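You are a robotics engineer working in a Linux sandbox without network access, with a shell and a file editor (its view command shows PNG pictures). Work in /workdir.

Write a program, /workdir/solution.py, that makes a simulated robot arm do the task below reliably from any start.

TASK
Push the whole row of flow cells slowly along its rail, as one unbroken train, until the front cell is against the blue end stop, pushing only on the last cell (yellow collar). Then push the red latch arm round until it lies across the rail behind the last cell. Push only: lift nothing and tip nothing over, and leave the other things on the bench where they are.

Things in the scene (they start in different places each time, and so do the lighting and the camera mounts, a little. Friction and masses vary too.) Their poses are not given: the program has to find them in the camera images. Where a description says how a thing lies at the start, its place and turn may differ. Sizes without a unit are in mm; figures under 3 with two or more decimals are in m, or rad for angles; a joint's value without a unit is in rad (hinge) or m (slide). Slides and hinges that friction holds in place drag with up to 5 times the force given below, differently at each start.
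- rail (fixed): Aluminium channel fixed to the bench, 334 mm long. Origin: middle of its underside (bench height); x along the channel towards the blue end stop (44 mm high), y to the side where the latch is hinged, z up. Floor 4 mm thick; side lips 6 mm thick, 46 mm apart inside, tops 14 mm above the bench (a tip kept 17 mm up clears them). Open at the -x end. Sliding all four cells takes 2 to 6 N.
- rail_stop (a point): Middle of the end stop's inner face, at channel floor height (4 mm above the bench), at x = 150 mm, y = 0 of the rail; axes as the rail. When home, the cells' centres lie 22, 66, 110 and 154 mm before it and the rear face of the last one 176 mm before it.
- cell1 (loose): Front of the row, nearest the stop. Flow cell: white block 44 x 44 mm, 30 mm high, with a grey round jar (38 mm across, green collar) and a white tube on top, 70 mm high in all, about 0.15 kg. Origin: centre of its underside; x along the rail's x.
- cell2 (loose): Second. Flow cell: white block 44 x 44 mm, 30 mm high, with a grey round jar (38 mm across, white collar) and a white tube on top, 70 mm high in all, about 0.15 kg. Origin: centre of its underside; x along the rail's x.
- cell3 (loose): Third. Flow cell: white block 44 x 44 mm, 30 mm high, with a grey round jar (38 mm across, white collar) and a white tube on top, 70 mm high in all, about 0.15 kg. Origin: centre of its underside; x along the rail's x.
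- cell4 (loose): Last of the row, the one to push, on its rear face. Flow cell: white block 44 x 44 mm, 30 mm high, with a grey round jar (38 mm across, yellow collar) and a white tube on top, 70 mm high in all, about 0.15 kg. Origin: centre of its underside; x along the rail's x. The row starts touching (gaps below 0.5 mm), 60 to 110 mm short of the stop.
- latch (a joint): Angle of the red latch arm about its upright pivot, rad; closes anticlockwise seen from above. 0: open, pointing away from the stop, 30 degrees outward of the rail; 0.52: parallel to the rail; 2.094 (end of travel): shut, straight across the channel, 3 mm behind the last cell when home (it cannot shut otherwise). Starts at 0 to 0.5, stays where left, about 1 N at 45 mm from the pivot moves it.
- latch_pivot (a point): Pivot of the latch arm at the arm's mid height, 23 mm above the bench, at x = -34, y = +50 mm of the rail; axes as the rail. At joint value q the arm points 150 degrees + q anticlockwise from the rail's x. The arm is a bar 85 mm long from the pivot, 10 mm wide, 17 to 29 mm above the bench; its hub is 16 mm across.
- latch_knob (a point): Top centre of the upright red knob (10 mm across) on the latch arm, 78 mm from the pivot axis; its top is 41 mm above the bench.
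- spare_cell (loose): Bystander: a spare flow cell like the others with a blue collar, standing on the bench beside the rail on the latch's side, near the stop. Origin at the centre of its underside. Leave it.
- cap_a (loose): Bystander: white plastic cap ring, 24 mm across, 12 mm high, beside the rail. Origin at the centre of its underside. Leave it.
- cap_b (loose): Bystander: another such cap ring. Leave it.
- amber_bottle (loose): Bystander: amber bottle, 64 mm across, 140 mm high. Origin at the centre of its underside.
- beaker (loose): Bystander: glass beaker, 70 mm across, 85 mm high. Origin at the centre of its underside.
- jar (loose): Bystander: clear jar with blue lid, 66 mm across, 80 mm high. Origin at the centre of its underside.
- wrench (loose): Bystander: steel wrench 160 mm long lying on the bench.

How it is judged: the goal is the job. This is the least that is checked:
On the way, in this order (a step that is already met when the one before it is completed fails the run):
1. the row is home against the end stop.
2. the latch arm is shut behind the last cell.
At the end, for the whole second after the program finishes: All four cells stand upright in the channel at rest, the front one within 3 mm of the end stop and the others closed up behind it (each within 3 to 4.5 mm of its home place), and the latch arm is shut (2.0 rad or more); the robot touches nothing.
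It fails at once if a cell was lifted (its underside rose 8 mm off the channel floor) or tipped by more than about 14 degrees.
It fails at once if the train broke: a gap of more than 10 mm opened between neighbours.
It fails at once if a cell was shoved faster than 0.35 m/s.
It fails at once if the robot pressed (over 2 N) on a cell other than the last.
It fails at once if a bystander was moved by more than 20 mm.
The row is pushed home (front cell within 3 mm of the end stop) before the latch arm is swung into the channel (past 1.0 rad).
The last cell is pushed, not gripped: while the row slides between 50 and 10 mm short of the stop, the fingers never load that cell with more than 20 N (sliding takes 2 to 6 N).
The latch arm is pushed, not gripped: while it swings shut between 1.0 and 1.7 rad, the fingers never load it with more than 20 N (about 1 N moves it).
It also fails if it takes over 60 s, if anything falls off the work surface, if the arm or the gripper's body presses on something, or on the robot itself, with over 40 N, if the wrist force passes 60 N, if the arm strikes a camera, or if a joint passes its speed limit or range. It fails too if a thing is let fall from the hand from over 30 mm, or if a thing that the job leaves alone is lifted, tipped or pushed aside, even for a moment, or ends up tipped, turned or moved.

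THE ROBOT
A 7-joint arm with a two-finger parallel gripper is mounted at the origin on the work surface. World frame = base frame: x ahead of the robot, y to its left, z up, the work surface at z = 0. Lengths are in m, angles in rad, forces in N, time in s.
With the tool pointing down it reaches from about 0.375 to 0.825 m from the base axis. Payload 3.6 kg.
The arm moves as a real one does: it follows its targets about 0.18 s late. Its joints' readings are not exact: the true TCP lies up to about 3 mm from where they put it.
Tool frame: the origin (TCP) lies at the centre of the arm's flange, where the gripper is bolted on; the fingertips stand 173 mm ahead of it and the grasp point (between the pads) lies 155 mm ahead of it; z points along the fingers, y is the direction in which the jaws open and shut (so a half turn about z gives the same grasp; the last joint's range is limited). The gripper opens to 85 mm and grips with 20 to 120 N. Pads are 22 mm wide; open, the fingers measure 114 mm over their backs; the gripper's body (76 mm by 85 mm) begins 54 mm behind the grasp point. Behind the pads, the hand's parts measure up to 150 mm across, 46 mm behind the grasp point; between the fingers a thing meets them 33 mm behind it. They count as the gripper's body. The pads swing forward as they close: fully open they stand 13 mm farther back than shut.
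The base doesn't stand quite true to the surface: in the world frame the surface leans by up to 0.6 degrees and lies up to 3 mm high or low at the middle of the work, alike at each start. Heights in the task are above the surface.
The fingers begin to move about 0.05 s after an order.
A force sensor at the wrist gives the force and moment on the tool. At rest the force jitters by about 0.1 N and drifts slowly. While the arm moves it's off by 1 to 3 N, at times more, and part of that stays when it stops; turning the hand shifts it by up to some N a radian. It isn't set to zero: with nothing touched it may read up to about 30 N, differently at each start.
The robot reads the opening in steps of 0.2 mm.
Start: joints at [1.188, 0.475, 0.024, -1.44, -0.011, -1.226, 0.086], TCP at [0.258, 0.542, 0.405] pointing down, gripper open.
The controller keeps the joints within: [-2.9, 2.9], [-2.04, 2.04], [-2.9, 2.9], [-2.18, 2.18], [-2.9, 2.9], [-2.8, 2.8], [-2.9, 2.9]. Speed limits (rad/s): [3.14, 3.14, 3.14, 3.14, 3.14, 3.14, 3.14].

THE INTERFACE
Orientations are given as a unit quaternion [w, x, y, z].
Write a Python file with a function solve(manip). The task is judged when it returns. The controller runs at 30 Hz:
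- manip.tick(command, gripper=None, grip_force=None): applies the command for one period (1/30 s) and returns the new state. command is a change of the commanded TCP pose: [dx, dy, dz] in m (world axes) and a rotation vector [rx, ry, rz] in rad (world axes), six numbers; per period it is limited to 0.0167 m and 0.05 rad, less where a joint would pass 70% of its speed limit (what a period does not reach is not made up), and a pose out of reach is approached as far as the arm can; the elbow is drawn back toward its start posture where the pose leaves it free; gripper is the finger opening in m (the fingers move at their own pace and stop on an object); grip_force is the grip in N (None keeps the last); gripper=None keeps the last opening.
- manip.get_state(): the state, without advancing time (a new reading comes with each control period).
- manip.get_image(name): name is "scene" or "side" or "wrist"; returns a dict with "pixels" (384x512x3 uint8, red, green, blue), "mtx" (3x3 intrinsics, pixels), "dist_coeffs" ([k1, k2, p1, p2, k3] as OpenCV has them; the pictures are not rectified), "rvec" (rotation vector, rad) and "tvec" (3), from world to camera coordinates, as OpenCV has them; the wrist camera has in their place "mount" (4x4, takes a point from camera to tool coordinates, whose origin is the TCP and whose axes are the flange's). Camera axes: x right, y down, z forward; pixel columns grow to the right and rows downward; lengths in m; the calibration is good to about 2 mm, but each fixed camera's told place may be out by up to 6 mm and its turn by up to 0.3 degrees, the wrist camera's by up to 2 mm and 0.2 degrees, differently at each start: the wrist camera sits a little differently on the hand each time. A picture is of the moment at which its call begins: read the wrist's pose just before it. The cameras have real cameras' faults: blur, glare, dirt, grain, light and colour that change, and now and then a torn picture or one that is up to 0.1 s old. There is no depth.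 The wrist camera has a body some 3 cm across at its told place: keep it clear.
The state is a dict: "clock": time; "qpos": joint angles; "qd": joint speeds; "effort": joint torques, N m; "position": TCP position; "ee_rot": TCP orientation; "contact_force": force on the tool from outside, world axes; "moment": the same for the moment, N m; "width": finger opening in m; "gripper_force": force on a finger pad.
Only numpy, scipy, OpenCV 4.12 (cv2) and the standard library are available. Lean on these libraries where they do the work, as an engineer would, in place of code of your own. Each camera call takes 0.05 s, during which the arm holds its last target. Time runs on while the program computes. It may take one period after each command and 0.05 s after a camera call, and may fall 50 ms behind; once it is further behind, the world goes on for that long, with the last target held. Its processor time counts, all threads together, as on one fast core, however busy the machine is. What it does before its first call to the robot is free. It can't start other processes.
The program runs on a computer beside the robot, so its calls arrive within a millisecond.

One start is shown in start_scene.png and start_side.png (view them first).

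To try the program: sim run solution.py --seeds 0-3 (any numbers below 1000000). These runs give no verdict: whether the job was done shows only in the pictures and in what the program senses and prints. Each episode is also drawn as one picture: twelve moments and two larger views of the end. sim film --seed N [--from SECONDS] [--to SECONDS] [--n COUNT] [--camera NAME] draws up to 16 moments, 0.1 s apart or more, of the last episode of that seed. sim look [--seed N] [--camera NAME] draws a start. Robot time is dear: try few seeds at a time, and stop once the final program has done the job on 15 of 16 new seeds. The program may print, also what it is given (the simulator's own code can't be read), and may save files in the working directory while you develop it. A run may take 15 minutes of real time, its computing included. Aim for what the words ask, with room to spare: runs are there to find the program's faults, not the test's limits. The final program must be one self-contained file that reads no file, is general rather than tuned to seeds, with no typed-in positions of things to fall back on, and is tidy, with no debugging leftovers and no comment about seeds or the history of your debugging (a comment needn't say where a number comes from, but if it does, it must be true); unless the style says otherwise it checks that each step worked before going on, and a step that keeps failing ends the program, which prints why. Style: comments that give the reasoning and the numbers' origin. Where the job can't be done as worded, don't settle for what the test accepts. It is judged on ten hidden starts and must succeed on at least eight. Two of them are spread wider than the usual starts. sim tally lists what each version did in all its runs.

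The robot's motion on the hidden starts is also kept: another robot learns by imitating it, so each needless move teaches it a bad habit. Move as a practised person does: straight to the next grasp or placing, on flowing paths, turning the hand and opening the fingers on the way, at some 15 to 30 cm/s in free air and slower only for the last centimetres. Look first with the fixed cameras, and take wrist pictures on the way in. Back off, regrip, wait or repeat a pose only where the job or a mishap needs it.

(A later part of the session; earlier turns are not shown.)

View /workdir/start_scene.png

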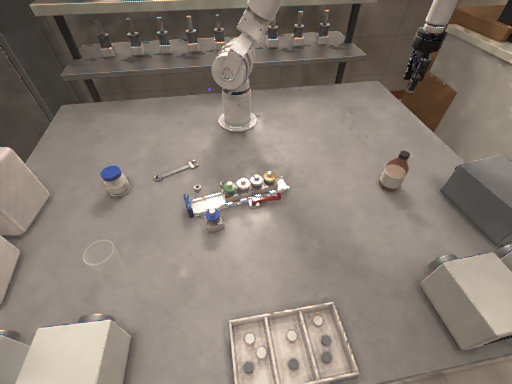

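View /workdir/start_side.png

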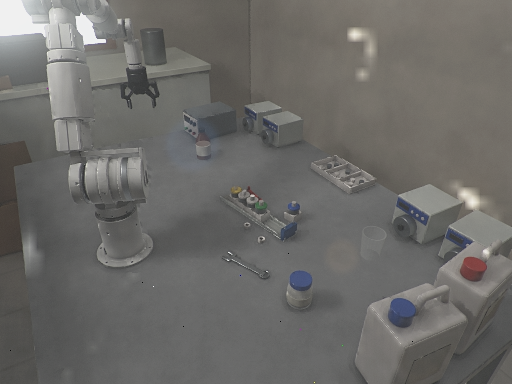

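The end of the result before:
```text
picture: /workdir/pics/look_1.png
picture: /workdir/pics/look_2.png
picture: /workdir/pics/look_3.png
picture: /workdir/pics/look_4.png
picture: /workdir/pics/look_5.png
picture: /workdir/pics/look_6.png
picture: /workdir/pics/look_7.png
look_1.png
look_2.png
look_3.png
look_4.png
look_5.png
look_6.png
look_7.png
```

```bash
cd /workdir; python3 -c "
import cv2,numpy as np
I=[cv2.imread(f'pics/look_{i}.png') for i in range(1,8)]
print([i.shape for i in I])
cv2.imwrite('z.png',np.vstack([np.hstack(I[:3]),np.hstack(I[3:6])]))"
```

View /workdir/z.png

View /workdir/pics/look_7.png

```text
[(384, 512, 3), (384, 512, 3), (384, 512, 3), (384, 512, 3), (384, 512, 3), (384, 512, 3), (384, 512, 3)]
```

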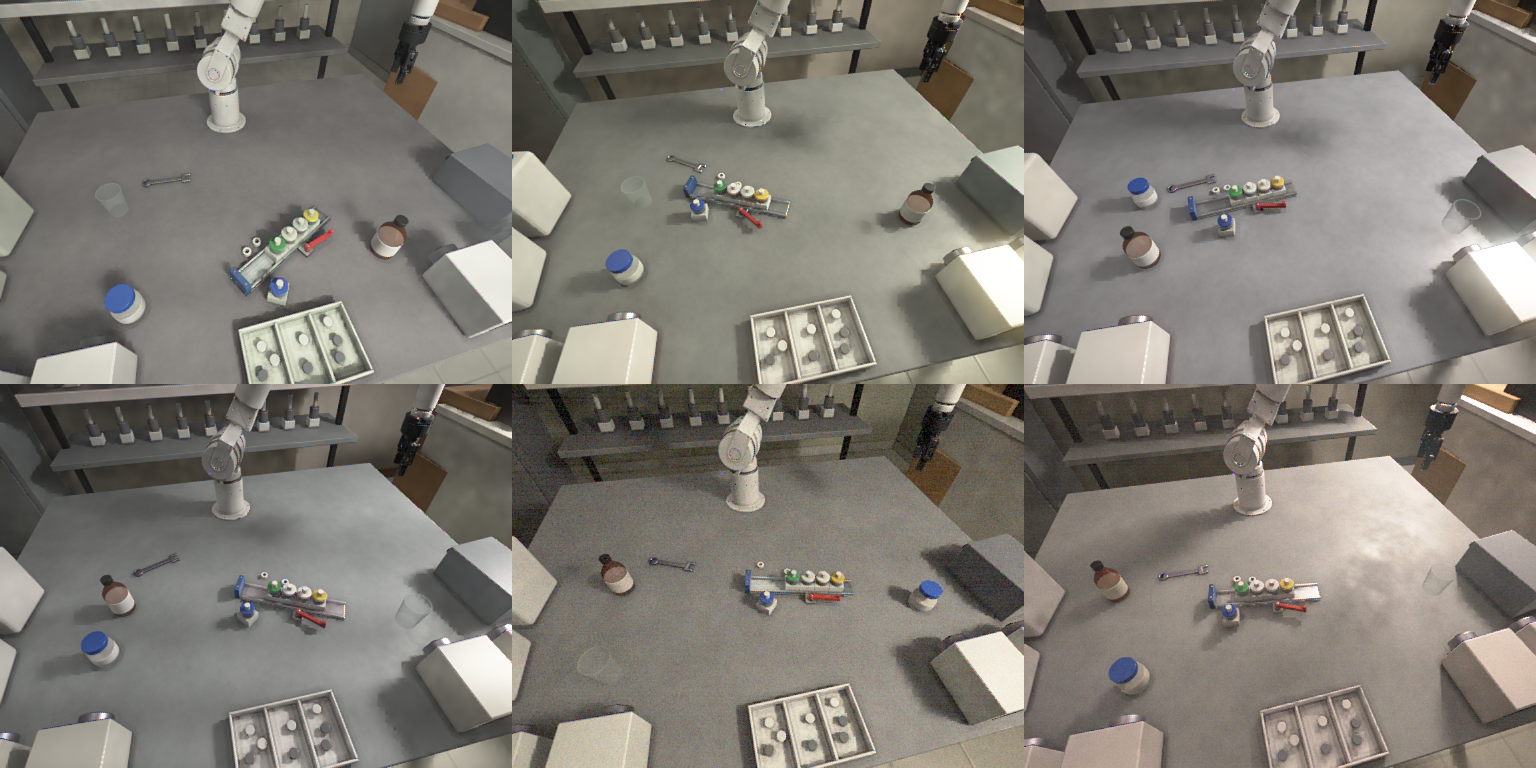

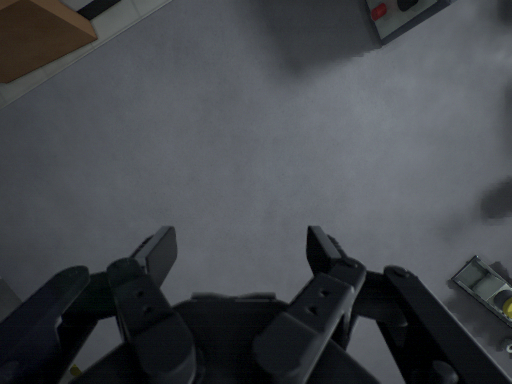

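```bash
cd /workdir; mkdir -p data; cat > probe0.py <<'E'
import pickle,time,os,numpy as np
def solve(manip):
    d={'state':manip.get_state()}
    for n in ('scene','side','wrist'):
        d[n]=[manip.get_image(n) for _ in range(2)]
    k=len([f for f in os.listdir('/workdir/data') if f.startswith('s0_')])
    pickle.dump(d,open(f'/workdir/data/s0_{k}.pkl','wb'))
    if k==0:
        print(d['state'])
        for n in ('scene','side','wrist'):
            print(n,{a:b for a,b in d[n][0].items() if a!='pixels'})
E
time sim run probe0.py --seeds 0; ls data
```

```text
seed 0: ran (1.6 s)
  peaks (forces smoothed over 0.04 s; joint_speed as a share of its limit): {'wrist_N': 0.02, 'joint_speed': 0.0}
  printed:
    {'clock': 0.0, 'qpos': array([ 1.18609545,  0.47555151,  0.02643122, -1.44382276, -0.00817353,
           -1.22705123,  0.08452762]), 'qd': array([-1.27703076e-03, -1.02134376e-03, -1.04391716e-03,  9.40634197e-05,
            5.87500429e-04,  2.52183263e-03,  3.88772947e-04]), 'effort': array([ 1.47115064e-02, -4.81722967e+01, -2.39193628e+00,  1.37417191e+01,
           -1.22735060e+00,  1.28518018e-01,  8.61522968e-03]), 'position': array([0.25653883, 0.54125744, 0.40301468]), 'ee_rot': array([-3.51525537e-04,  8.45045197e-01,  5.34685225e-01, -3.19398117e-03]), 'contact_force': array([ 2.81968917,  5.13647216, -8.58553968]), 'moment': array([ 0.11967391, -0.159766  , -0.05811555]), 'gripper_force': 0.0, 'width': 0.08543999999999999}
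    scene {'mtx': array([[264.21333333,   0.        , 255.5       ],
           [  0.        , 264.21333333, 191.5       ],
           [  0.        ,   0.        ,   1.        ]]), 'dist_coeffs': array([-0.0033,  0.0014,  0.    ,  0.    ,  0.    ]), 'rvec': array([ 1.97007048,  1.61177261, -0.58382298]), 'tvec': array([-0.09234859, -0.31550695,  1.14390194])}
    side {'mtx': array([[370.96533333,   0.        , 257.036     ],
           [  0.        , 371.09866667, 191.57466667],
           [  0.        ,   0.        ,   1.        ]]), 'dist_coeffs': array([ 8.700e-03, -5.664e-02, -3.500e-04,  8.000e-05,  3.764e-02]), 'rvec': array([ 2.06783699, -0.57484609,  0.33298471]), 'tvec': array([-0.41454977,  0.17051503,  1.12631496])}
    wrist {'mtx': array([[216.608,   0.   , 252.14 ],
           [  0.   , 231.52 , 189.1  ],
           [  0.   ,   0.   ,   1.   ]]), 'dist_coeffs': array([0., 0., 0., 0., 0.]), 'mount': array([[-1.52580677e-04, -9.64861085e-01, -2.62760468e-01,
             6.56695570e-02],
           [ 9.99999874e-01, -2.72695557e-04,  4.20659444e-04,
             7.11025011e-03],
           [-4.77531540e-04, -2.62760371e-01,  9.64861005e-01,
             3.10307090e-02],
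           [ 0.00000000e+00,  0.00000000e+00,  0.00000000e+00,
             1.00000000e+00]])}
1 run
s0_0.pkl

real	0m4.950s
user	0m0.021s
sys	0m0.012s
```

```bash
cd /workdir; cat > t1.py <<'E'
import pickle,cv2,numpy as np
d=pickle.load(open('data/s0_0.pkl','rb'))
from scipy.spatial.transform import Rotation as R
for n in('scene','side'):
    im=d[n][0]; px=im['pixels']
    Rm=R.from_rotvec(im['rvec']).as_matrix(); C=-Rm.T@im['tvec']; print(n,C)
    f=px.astype(np.float32); g=np.median(f[100:300,100:400].reshape(-1,3),0); print(g)
    hsv=cv2.cvtColor(f*(g.mean()/g)/255,cv2.COLOR_RGB2HSV)
    for nm,h0,w in(('y',47,15),('g',135,35),('b',220,25),('r',0,14)):
        m=(abs((hsv[...,0]-h0+180)%360-180)<w)&(hsv[...,1]>.35)&(hsv[...,2]>.12)
        k,l,st,c=cv2.connectedComponentsWithStats(m.astype(np.uint8))
        for i in range(1,k):
            if st[i,4]>12:
                u=cv2.undistortPoints(c[i].reshape(1,1,2),im['mtx'],im['dist_coeffs']).ravel()
                r=Rm.T@np.r_[u,1]; p=C+r*(0.06-C[2])/r[2]
                print(nm,c[i].round(1),st[i,4],p.round(3),np.median(hsv[l==i],0).round(2))
cv2.imwrite('z.png',np.hstack([d[n][0]['pixels'][...,::-1] for n in('scene','side','wrist')]))
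E
python3 t1.py
```

View /workdir/z.png

```text
scene [ 0.97253416 -0.10012641  0.67877578]
[154. 157. 147.]
y [500.5   5.5] 22 [-0.904  2.101  0.06 ] [38.55  0.58  0.21]
y [508.3   4.4] 13 [-0.915  2.177  0.06 ] [49.79  0.55  0.15]
y [420.8  73.6] 31 [-0.097  0.928  0.06 ] [40.3   0.58  0.28]
y [435.3  73.1] 21 [-0.087  1.     0.06 ] [35.78  0.57  0.36]
y [441.2  79. ] 23 [-0.031  0.991  0.06 ] [40.09  0.51  0.32]
y [244.  220.5] 112 [ 0.566 -0.052  0.06 ] [49.91  0.5   0.79]
g [202.  207.8] 73 [ 0.499 -0.164  0.06 ] [129.53   0.42   0.55]
b [116.4 185. ] 272 [ 0.357 -0.419  0.06 ] [225.19   0.59   0.62]
b [173.2 205. ] 157 [ 0.471 -0.246  0.06 ] [222.62   0.43   0.57]
b [185.3 227.9] 112 [ 0.558 -0.214  0.06 ] [226.87   0.53   0.57]
r [434.2 107. ] 13 [0.171 0.814 0.06 ] [11.88  0.39  0.46]
r [238.  240.7] 164 [ 0.625 -0.079  0.06 ] [349.46   0.58   0.58]
side [-0.10368816 -0.9510147   0.74453481]
[97. 98. 97.]
y [280.6 190.6] 20 [ 0.549 -0.053  0.06 ] [50.39  0.45  0.58]
g [287.  212.9] 37 [ 0.49  -0.175  0.06 ] [128.81   0.39   0.35]
b [249.  113.8] 41 [0.841 0.664 0.06 ] [226.87   0.46   0.37]
b [268.4 125.5] 58 [0.84  0.476 0.06 ] [226.64   0.47   0.35]
b [412.  210.6] 246 [ 0.848 -0.372  0.06 ] [224.54   0.56   0.31]
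b [310.3 215.8] 66 [ 0.545 -0.226  0.06 ] [224.67   0.53   0.35]
b [457.2 237.4] 174 [ 0.85  -0.533  0.06 ] [224.61   0.55   0.28]
b [289.5 238.8] 233 [ 0.421 -0.285  0.06 ] [219.92   0.47   0.23]
b [305.3 264.8] 336 [ 0.394 -0.396  0.06 ] [224.47   0.55   0.44]
b [400.3 308.4] 590 [ 0.494 -0.626  0.06 ] [225.15   0.53   0.4 ]
r [298.5 195. ] 26 [ 0.586 -0.108  0.06 ] [177.88   0.57   0.45]
r [298.5 204.5] 16 [ 0.551 -0.155  0.06 ] [1.71 0.54 0.29]
r [473.1 265.7] 487 [ 0.777 -0.629  0.06 ] [1.31 0.61 0.42]
```

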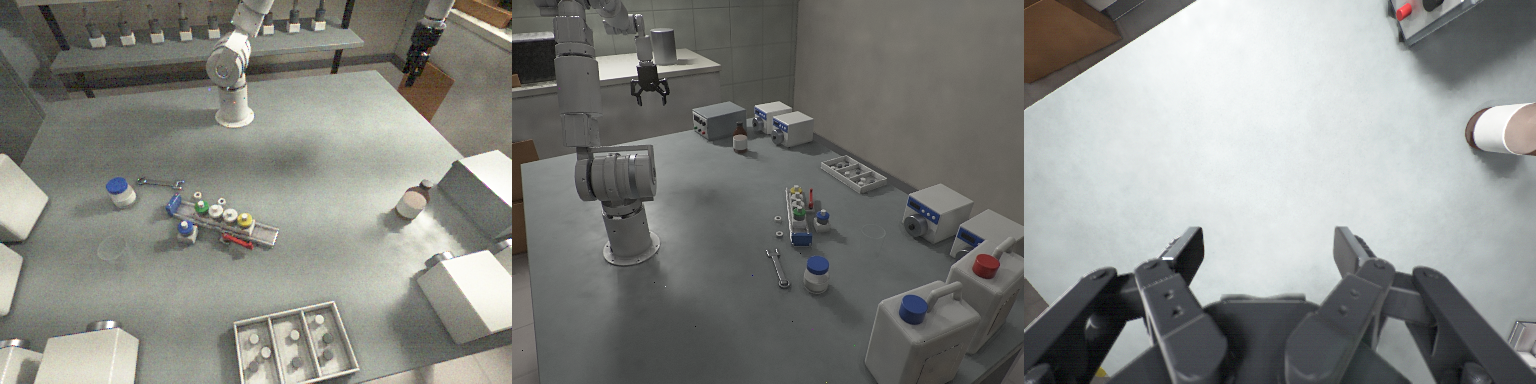

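```bash
cd /workdir; cat > probe1.py <<'E'
import pickle,time,os,numpy as np,cv2
from scipy.spatial.transform import Rotation as R
def coarse(im):
    px=im['pixels'];Rm=R.from_rotvec(im['rvec']).as_matrix(); C=-Rm.T@im['tvec']
    f=cv2.GaussianBlur(px.astype(np.float32),(0,0),.7); g=np.median(f[100:300,100:400].reshape(-1,3),0)
    hsv=cv2.cvtColor(f*(g.mean()/g)/255,cv2.COLOR_RGB2HSV);o={}
    for nm,h0,w in(('y',49,13),('g',135,35)):
        m=(abs((hsv[...,0]-h0+180)%360-180)<w)&(hsv[...,1]>.3)&(hsv[...,2]>.15)
        k,l,st,c=cv2.connectedComponentsWithStats(m.astype(np.uint8));o[nm]=[]
        for i in range(1,k):
            if st[i,4]>15:
                u=cv2.undistortPoints(c[i].reshape(1,1,2),im['mtx'],im['dist_coeffs']).ravel()
                r=Rm.T@np.r_[u,1]; p=C+r*(0.06-C[2])/r[2]
                if .3<p[0]<.9 and abs(p[1])<.5:o[nm].append(p)
    return min(((y,g) for y in o['y'] for g in o['g']),key=lambda t:abs(np.linalg.norm(t[0]-t[1])-.132))
def solve(manip):
    s=manip.get_state();d={'state':s,'w':[],'log':[]}
    for n in ('scene','side'): d[n]=[manip.get_image(n)]
    y,g=coarse(d['scene'][0]);print(y,g)
    ex=(g-y)/np.linalg.norm(g-y);ey=np.cross([0,0,1],ex);y[2]=0
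    Rv=R.from_matrix(np.c_[ex,-ey,[0,0,-1]])
    cur={'p':s['position'].copy(),'R':R.from_quat(s['ee_rot'],scalar_first=True)}
    def go(tip,lean,T,every):
        R1=R.from_rotvec(-ey*np.radians(lean))*Rv;p1=y+ex*tip[0]+ey*tip[1]+[0,0,tip[2]]-R1.apply([0,0,.173])
        p0,R0=cur['p'],cur['R'];w=(R1*R0.inv()).as_rotvec()
        if w[2]>1.5: w=w*(1-2*np.pi/np.linalg.norm(w))
        N=int(T*30)
        for i in range(1,N+1):
            u=i/N;u=u*u*(3-2*u);p=p0+(p1-p0)*u;Rn=R.from_rotvec(w*u)*R0
            st=manip.tick(np.r_[p-cur['p'],(Rn*cur['R'].inv()).as_rotvec()],gripper=0.)
            cur['p'],cur['R']=p,Rn;d['log'].append((p,Rn.as_quat(scalar_first=True),st))
            if i%every==0: st=manip.get_state();d['w'].append((st,manip.get_image('wrist'),manip.get_state()))
    go([-.07,0,.17],20,3.6,18);go([-.07,0,.17],20,.6,18)
    go([-.055,0,.05],20,1.2,12);go([-.055,0,.05],20,.6,18)
    d['side'].append(manip.get_image('side'));d['scene'].append(manip.get_image('scene'))
    go([-.055,0,.11],20,.8,100)
    go([.03,.06,.11],0,1.,30);go([.15,-.05,.11],0,1.2,18);go([.15,-.05,.11],0,.6,18)
    k=len([f for f in os.listdir('/workdir/data') if f.startswith('s1_')])
    pickle.dump(d,open(f'/workdir/data/s1_{k}.pkl','wb'))
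E
time sim run probe1.py --seeds 1,5; ls data pics
```

```text
seed 1: ran (11.85 s)
  peaks (forces smoothed over 0.04 s; joint_speed as a share of its limit): {'wrist_N': 1.83, 'joint_speed': 0.22}
  printed:
    [0.59816027 0.12910559 0.06      ] [0.65995695 0.01447077 0.06      ]
seed 5: ran (11.85 s)
  peaks (forces smoothed over 0.04 s; joint_speed as a share of its limit): {'wrist_N': 1.7, 'joint_speed': 0.28}
  printed:
    [0.53142883 0.1945537  0.06      ] [0.50119528 0.0676104  0.06      ]
seed 1 drawn, picture: /workdir/pics/film_3_1.png
seed 5 drawn, picture: /workdir/pics/film_3_5.png
2 run
data:
s0_0.pkl
s1_0.pkl
s1_1.pkl

pics:
film_3_1.png
film_3_5.png
look_1.png
look_2.png
look_3.png
look_4.png
look_5.png
look_6.png
look_7.png

real	0m21.509s
user	0m0.017s
sys	0m0.012s
```

```bash
cd /workdir; cat > sheet.py <<'E'
import pickle,cv2,numpy as np,sys
def sheet(L,cols,out):
    L=list(L)
    while len(L)%cols:L.append(L[0]*0)
    cv2.imwrite(out,np.vstack([np.hstack(L[i:i+cols]) for i in range(0,len(L),cols)])[...,::-1])
if __name__=='__main__':
  for k in (0,1):
    d=pickle.load(open(f'data/s1_{k}.pkl','rb'))
    sheet([w[1]['pixels'] for w in d['w']]+[d['side'][1]['pixels']],4,f'z{k}.png')
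    for p,q,s in d['log'][::8]: print(round(s['clock'],2),(p*1e3).round(1),((s['position']-p)*1e3).round(1),s['contact_force'].round(1),s['qpos'].round(2),s['width'])
E
python3 sheet.py
```

View /workdir/z0.png

View /workdir/z1.png

View /workdir/pics/film_3_1.png

```text
0.13 [256.6 541.2 403. ] [-0.1  0.1  0. ] [ 0.9 -6.2 -0.9] [ 1.19  0.48  0.03 -1.44 -0.01 -1.23  0.08] 0.08543999999999999
0.4 [262.5 536.9 401.6] [-4.6  3.5  1.8] [ 1.3 -6.1 -1.1] [ 1.19  0.48  0.02 -1.44 -0.01 -1.23  0.1 ] 0.05162
0.67 [276.8 526.6 398.3] [-9.8  8.5  6.1] [ 1.2 -6.2 -1.4] [ 1.19  0.48 -0.01 -1.45 -0.02 -1.22  0.17] 0.00979
0.98 [298.  511.2 393.4] [-13.8  10.8   8.8] [ 0.1 -5.3 -0.6] [ 1.2   0.48 -0.05 -1.46 -0.02 -1.2   0.3 ] 0.0
1.25 [324.5 492.  387.3] [-17.7  13.9   9.7] [ 0.5 -5.9 -0.8] [ 1.2   0.49 -0.11 -1.46 -0.03 -1.19  0.46] 0.0
1.57 [355.  469.9 380.3] [-18.2  14.4   9.6] [ 1.4 -6.1 -1.3] [ 1.19  0.51 -0.19 -1.47 -0.04 -1.19  0.68] 0.0
1.83 [387.8 446.  372.7] [-23.2  17.3   8.3] [ 1.4 -6.2 -1.2] [ 1.18  0.55 -0.25 -1.46 -0.04 -1.19  0.9 ] 0.0
2.15 [421.6 421.5 364.9] [-17.8  13.4   7.6] [ 1.3 -6.  -0.5] [ 1.15  0.59 -0.33 -1.44 -0.04 -1.21  1.16] 0.0
2.42 [454.9 397.4 357.2] [-20.4  15.3   8.5] [ 0.8 -7.3 -1.1] [ 1.12  0.63 -0.38 -1.41 -0.02 -1.24  1.37] 0.0
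2.73 [486.1 374.8 350. ] [-14.7  11.6   6.9] [ 1.8 -5.7 -1.2] [ 1.06  0.69 -0.42 -1.36 -0.   -1.28  1.63] 0.0
3.0 [513.7 354.7 343.6] [-16.4  12.2   7.7] [ 1.9 -7.3 -1.1] [ 1.01  0.73 -0.44 -1.32  0.02 -1.32  1.81] 0.0
3.27 [536.4 338.3 338.3] [-14.1  11.    7. ] [ 0.9 -6.1 -0.5] [ 0.95  0.76 -0.45 -1.28  0.03 -1.35  2.  ] 0.0
3.58 [552.5 326.6 334.6] [-7.8  4.8  6.5] [ 1.4 -6.7 -1.3] [ 0.9   0.79 -0.44 -1.24  0.04 -1.39  2.16] 0.0
3.85 [560.7 320.7 332.7] [-3.   0.8  5.2] [ 1.1 -6.9 -1.5] [ 0.86  0.8  -0.43 -1.22  0.04 -1.41  2.26] 0.0
4.17 [561.4 320.2 332.6] [1.2 0.  1.8] [ 1.4 -6.5 -1. ] [ 0.83  0.8  -0.39 -1.21  0.03 -1.42  2.32] 0.0
4.43 [561.4 320.2 332.6] [1.9 1.7 0.4] [ 1.8 -6.5 -0.8] [ 0.82  0.8  -0.36 -1.21  0.   -1.42  2.34] 0.0
4.75 [561.3 319.9 330.2] [1.3 1.  3.9] [ 1.7 -6.5 -0.9] [ 0.8   0.78 -0.32 -1.22 -0.02 -1.42  2.36] 0.0
5.02 [560.6 317.  305.8] [ 1.5  2.6 19.4] [ 1.9 -5.8 -1.2] [ 0.79  0.78 -0.3  -1.24 -0.04 -1.4   2.37] 0.0
5.33 [559.5 312.3 267.6] [ 1.8  3.5 27.3] [ 1.8 -6.4 -1.5] [ 0.78  0.8  -0.27 -1.29 -0.05 -1.33  2.39] 0.0
5.65 [558.4 307.9 231.3] [ 1.7  2.8 19.9] [ 1.  -6.5 -1.7] [ 0.76  0.83 -0.25 -1.34 -0.06 -1.25  2.41] 0.0
5.92 [557.9 305.6 212.8] [ 1.4  1.9 11.9] [ 1.2 -6.6 -1.1] [ 0.75  0.85 -0.23 -1.37 -0.07 -1.19  2.42] 0.0
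6.23 [557.9 305.6 212.6] [1.1 0.7 1.8] [ 1.2 -6.6 -1.4] [ 0.74  0.86 -0.21 -1.39 -0.09 -1.17  2.43] 0.0
6.5 [557.9 305.6 212.6] [ 1.   0.5 -1. ] [ 2.  -6.1 -1.4] [ 0.73  0.86 -0.19 -1.39 -0.1  -1.17  2.44] 0.0
6.92 [557.9 305.6 219.3] [ 1.2  0.7 -4.9] [ 1.5 -6.6 -1.9] [ 0.72  0.85 -0.18 -1.39 -0.11 -1.17  2.45] 0.0
7.18 [557.9 305.6 246.3] [  0.1  -0.3 -17.2] [ 0.7 -6.3 -1.5] [ 0.72  0.83 -0.17 -1.39 -0.12 -1.2   2.45] 0.0
7.45 [557.9 305.6 270. ] [  0.9   0.4 -12.6] [ 1.1 -7.  -1.2] [ 0.71  0.79 -0.16 -1.37 -0.13 -1.25  2.45] 0.0
7.72 [559.7 294.2 273.3] [-0.7 11.7 -0.5] [ 1.3 -6.4 -1.6] [ 0.7   0.77 -0.15 -1.37 -0.14 -1.28  2.45] 0.0
7.98 [567.9 243.9 276.7] [-4.9 37.4  0. ] [ 1.6 -6.1 -1.3] [ 0.66  0.73 -0.13 -1.41 -0.12 -1.21  2.4 ] 0.0
8.25 [577.5 184.8 280.7] [-4.5 40.4  0.1] [ 1.8 -5.4 -1. ] [ 0.55  0.67 -0.11 -1.49 -0.06 -1.09  2.29] 0.0
8.52 [582.8 152.  283. ] [ 0.1 15.6  1.8] [ 1.2 -7.2 -1.1] [ 0.41  0.63 -0.08 -1.54  0.   -1.01  2.16] 0.0
8.83 [569.5 142.5 283. ] [12.1  7.8  1.8] [ 2.2 -6.4 -0.8] [ 0.37  0.61 -0.06 -1.57  0.03 -0.98  2.11] 0.0
9.1 [532.1 117.1 283. ] [25.6 19.5  1.6] [ 0.6 -6.5 -1. ] [ 0.36  0.56 -0.06 -1.65  0.04 -0.94  2.09] 0.0
9.42 [488.1  87.3 283. ] [26.8 19.5  2. ] [ 2.8 -5.4 -1.5] [ 0.35  0.49 -0.08 -1.78  0.05 -0.88  2.05] 0.0
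9.68 [455.1  65.  283. ] [21.4 15.6  2.2] [ 1.6 -7.1 -0.4] [ 0.34  0.42 -0.1  -1.89  0.05 -0.83  2.01] 0.0
10.0 [448.   60.2 283. ] [3.2 2.6 2. ] [ 1.3 -6.7 -1.2] [ 0.33  0.38 -0.12 -1.96  0.06 -0.81  1.99] 0.0
10.27 [448.   60.2 283. ] [1.2 0.9 1.6] [ 1.6 -6.4 -1.7] [ 0.33  0.38 -0.12 -1.97  0.06 -0.8   1.99] 0.0
0.13 [256.6 541.2 403. ] [-0.1  0.1  0. ] [ 0.7 -5.1 -2.3] [ 1.19  0.48  0.03 -1.44 -0.01 -1.23  0.08] 0.08543999999999999
0.4 [262.1 535.4 401.6] [-4.2  5.2  2.2] [ 0.9 -4.9 -2.1] [ 1.19  0.47  0.02 -1.44 -0.01 -1.22  0.09] 0.05162
0.67 [275.2 521.4 398.3] [-10.   11.3   4. ] [ 0.4 -4.6 -2.7] [ 1.19  0.47 -0.   -1.46 -0.01 -1.21  0.14] 0.00979
0.98 [294.6 500.7 393.4] [-11.4  13.8   4.8] [ 0.7 -4.9 -2.1] [ 1.18  0.46 -0.04 -1.49 -0.02 -1.18  0.23] 0.0
1.25 [319.1 474.7 387.3] [-15.5  18.    5.7] [ 0.6 -5.  -1.9] [ 1.18  0.46 -0.1  -1.52 -0.03 -1.14  0.34] 0.0
1.57 [347.1 444.9 380.3] [-14.2  17.1   6.7] [ 0.4 -4.6 -2.8] [ 1.17  0.46 -0.17 -1.55 -0.04 -1.1   0.49] 0.0
1.83 [377.3 412.7 372.7] [-19.2  21.1  10. ] [ 0.3 -4.8 -1.3] [ 1.16  0.46 -0.23 -1.58 -0.05 -1.07  0.64] 0.0
2.15 [408.4 379.6 364.9] [-14.8  16.5   9.2] [ 0.4 -3.9 -2.6] [ 1.13  0.48 -0.3  -1.6  -0.06 -1.04  0.83] 0.0
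2.42 [438.9 347.1 357.2] [-16.8  18.6   9.9] [ 0.2 -5.5 -1.5] [ 1.1   0.51 -0.36 -1.6  -0.07 -1.02  0.97] 0.0
2.73 [467.6 316.5 350. ] [-12.   10.2   6.4] [-0.1 -5.  -2.1] [ 1.05  0.55 -0.42 -1.6  -0.07 -1.    1.16] 0.0
3.0 [493.1 289.4 343.6] [-16.   14.8   7.3] [-0.7 -4.8 -2.4] [ 1.02  0.58 -0.45 -1.59 -0.07 -1.    1.28] 0.0
3.27 [513.9 267.3 338.3] [-13.7  13.3   6.7] [-0.1 -4.4 -2.5] [ 0.97  0.61 -0.47 -1.57 -0.07 -1.    1.41] 0.0
3.58 [528.7 251.5 334.6] [-7.5  6.7  5.2] [-0.2 -4.3 -3.1] [ 0.93  0.64 -0.48 -1.55 -0.07 -1.01  1.51] 0.0
3.85 [536.2 243.5 332.7] [-2.7  2.3  3.7] [ 0.8 -4.9 -2.6] [ 0.89  0.65 -0.48 -1.53 -0.07 -1.01  1.58] 0.0
4.17 [536.9 242.8 332.6] [1.3 0.8 1.1] [-0.2 -4.3 -2.6] [ 0.87  0.66 -0.46 -1.53 -0.09 -1.02  1.62] 0.0
4.43 [536.9 242.8 332.6] [2.1 1.8 1. ] [-0.2 -4.5 -2.5] [ 0.86  0.65 -0.44 -1.53 -0.11 -1.02  1.64] 0.0
4.75 [537.  242.5 330.2] [1.2 1.1 4. ] [ 0.1 -4.2 -2.2] [ 0.85  0.64 -0.41 -1.54 -0.13 -1.02  1.65] 0.0
5.02 [538.5 239.9 305.8] [-0.1  2.2 21. ] [ 0.2 -4.6 -0.9] [ 0.83  0.64 -0.4  -1.55 -0.14 -1.    1.67] 0.0
5.33 [540.7 235.7 267.6] [-0.3  3.3 26.4] [-0.5 -4.5 -2.2] [ 0.81  0.67 -0.37 -1.59 -0.15 -0.93  1.69] 0.0
5.65 [542.9 231.7 231.3] [ 0.1  2.6 19.9] [ 0.2 -4.3 -3. ] [ 0.79  0.72 -0.35 -1.63 -0.16 -0.85  1.71] 0.0
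5.92 [544.  229.6 212.8] [ 0.5  1.8 11.9] [-0.4 -4.3 -2.7] [ 0.78  0.76 -0.34 -1.65 -0.17 -0.79  1.73] 0.0
6.23 [544.  229.6 212.6] [1.1 0.7 2.2] [-0.1 -4.2 -2.5] [ 0.77  0.77 -0.33 -1.65 -0.18 -0.77  1.74] 0.0
6.5 [544.  229.6 212.6] [1.  0.6 0.3] [ 0.1 -4.6 -2.3] [ 0.76  0.77 -0.32 -1.66 -0.19 -0.77  1.75] 0.0
6.92 [544.  229.6 219.3] [ 1.2  0.7 -5.2] [ 0.1 -4.1 -2.8] [ 0.76  0.76 -0.31 -1.66 -0.2  -0.77  1.75] 0.0
7.18 [544.  229.6 246.3] [ -0.   -0.3 -17.1] [-0.6 -4.4 -3.1] [ 0.75  0.74 -0.31 -1.66 -0.21 -0.8   1.75] 0.0
7.45 [544.  229.6 270. ] [  0.9   0.4 -12.6] [ 0.2 -4.3 -1.8] [ 0.75  0.69 -0.3  -1.64 -0.22 -0.86  1.74] 0.0
7.72 [553.  222.3 273.3] [-7.5  8.2 -0.7] [ 0.  -4.7 -1.8] [ 0.74  0.67 -0.29 -1.63 -0.23 -0.89  1.74] 0.0
7.98 [592.5 190.2 276.7] [-26.5  26.   -0.9] [-0.5 -4.3 -1.8] [ 0.65  0.67 -0.23 -1.58 -0.19 -0.91  1.66] 0.0
8.25 [639.  152.4 280.7] [-29.5  28.1   2.7] [-0.8 -4.3 -2.3] [ 0.48  0.68 -0.13 -1.48 -0.11 -0.97  1.51] 0.0
8.52 [664.8 131.5 283. ] [-13.4   9.5   4.4] [-0.1 -4.9 -2.1] [ 0.32  0.71 -0.04 -1.37 -0.03 -1.05  1.38] 0.0
8.83 [661.3 115.6 283. ] [ 3.8 13.3  3.5] [-0.2 -4.4 -2. ] [ 0.26  0.73 -0.   -1.33 -0.01 -1.09  1.34] 0.0
9.1 [650.2  71.8 283. ] [ 8.5 34.6 -0.3] [-0.1 -4.7 -2.4] [ 0.23  0.71  0.   -1.36 -0.01 -1.07  1.3 ] 0.0
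9.42 [637.2  20.2 283. ] [ 9.3 25.2  1.5] [ 0.1 -6.2 -2.3] [ 0.15  0.68 -0.01 -1.43 -0.   -1.04  1.23] 0.0
9.68 [627.4 -18.4 283. ] [ 7.3 23.5  1.7] [ 0.4 -4.7 -2. ] [ 0.09  0.65 -0.01 -1.47  0.   -1.02  1.16] 0.0
10.0 [625.3 -26.7 283. ] [1.6 2.4 1.7] [ 0.3 -4.6 -2.5] [ 0.05  0.64 -0.02 -1.49  0.   -1.01  1.11] 0.0
10.27 [625.3 -26.7 283. ] [1.  0.8 1.6] [ 0.4 -4.4 -2.4] [ 0.04  0.64 -0.01 -1.5   0.   -1.01  1.11] 0.0
```

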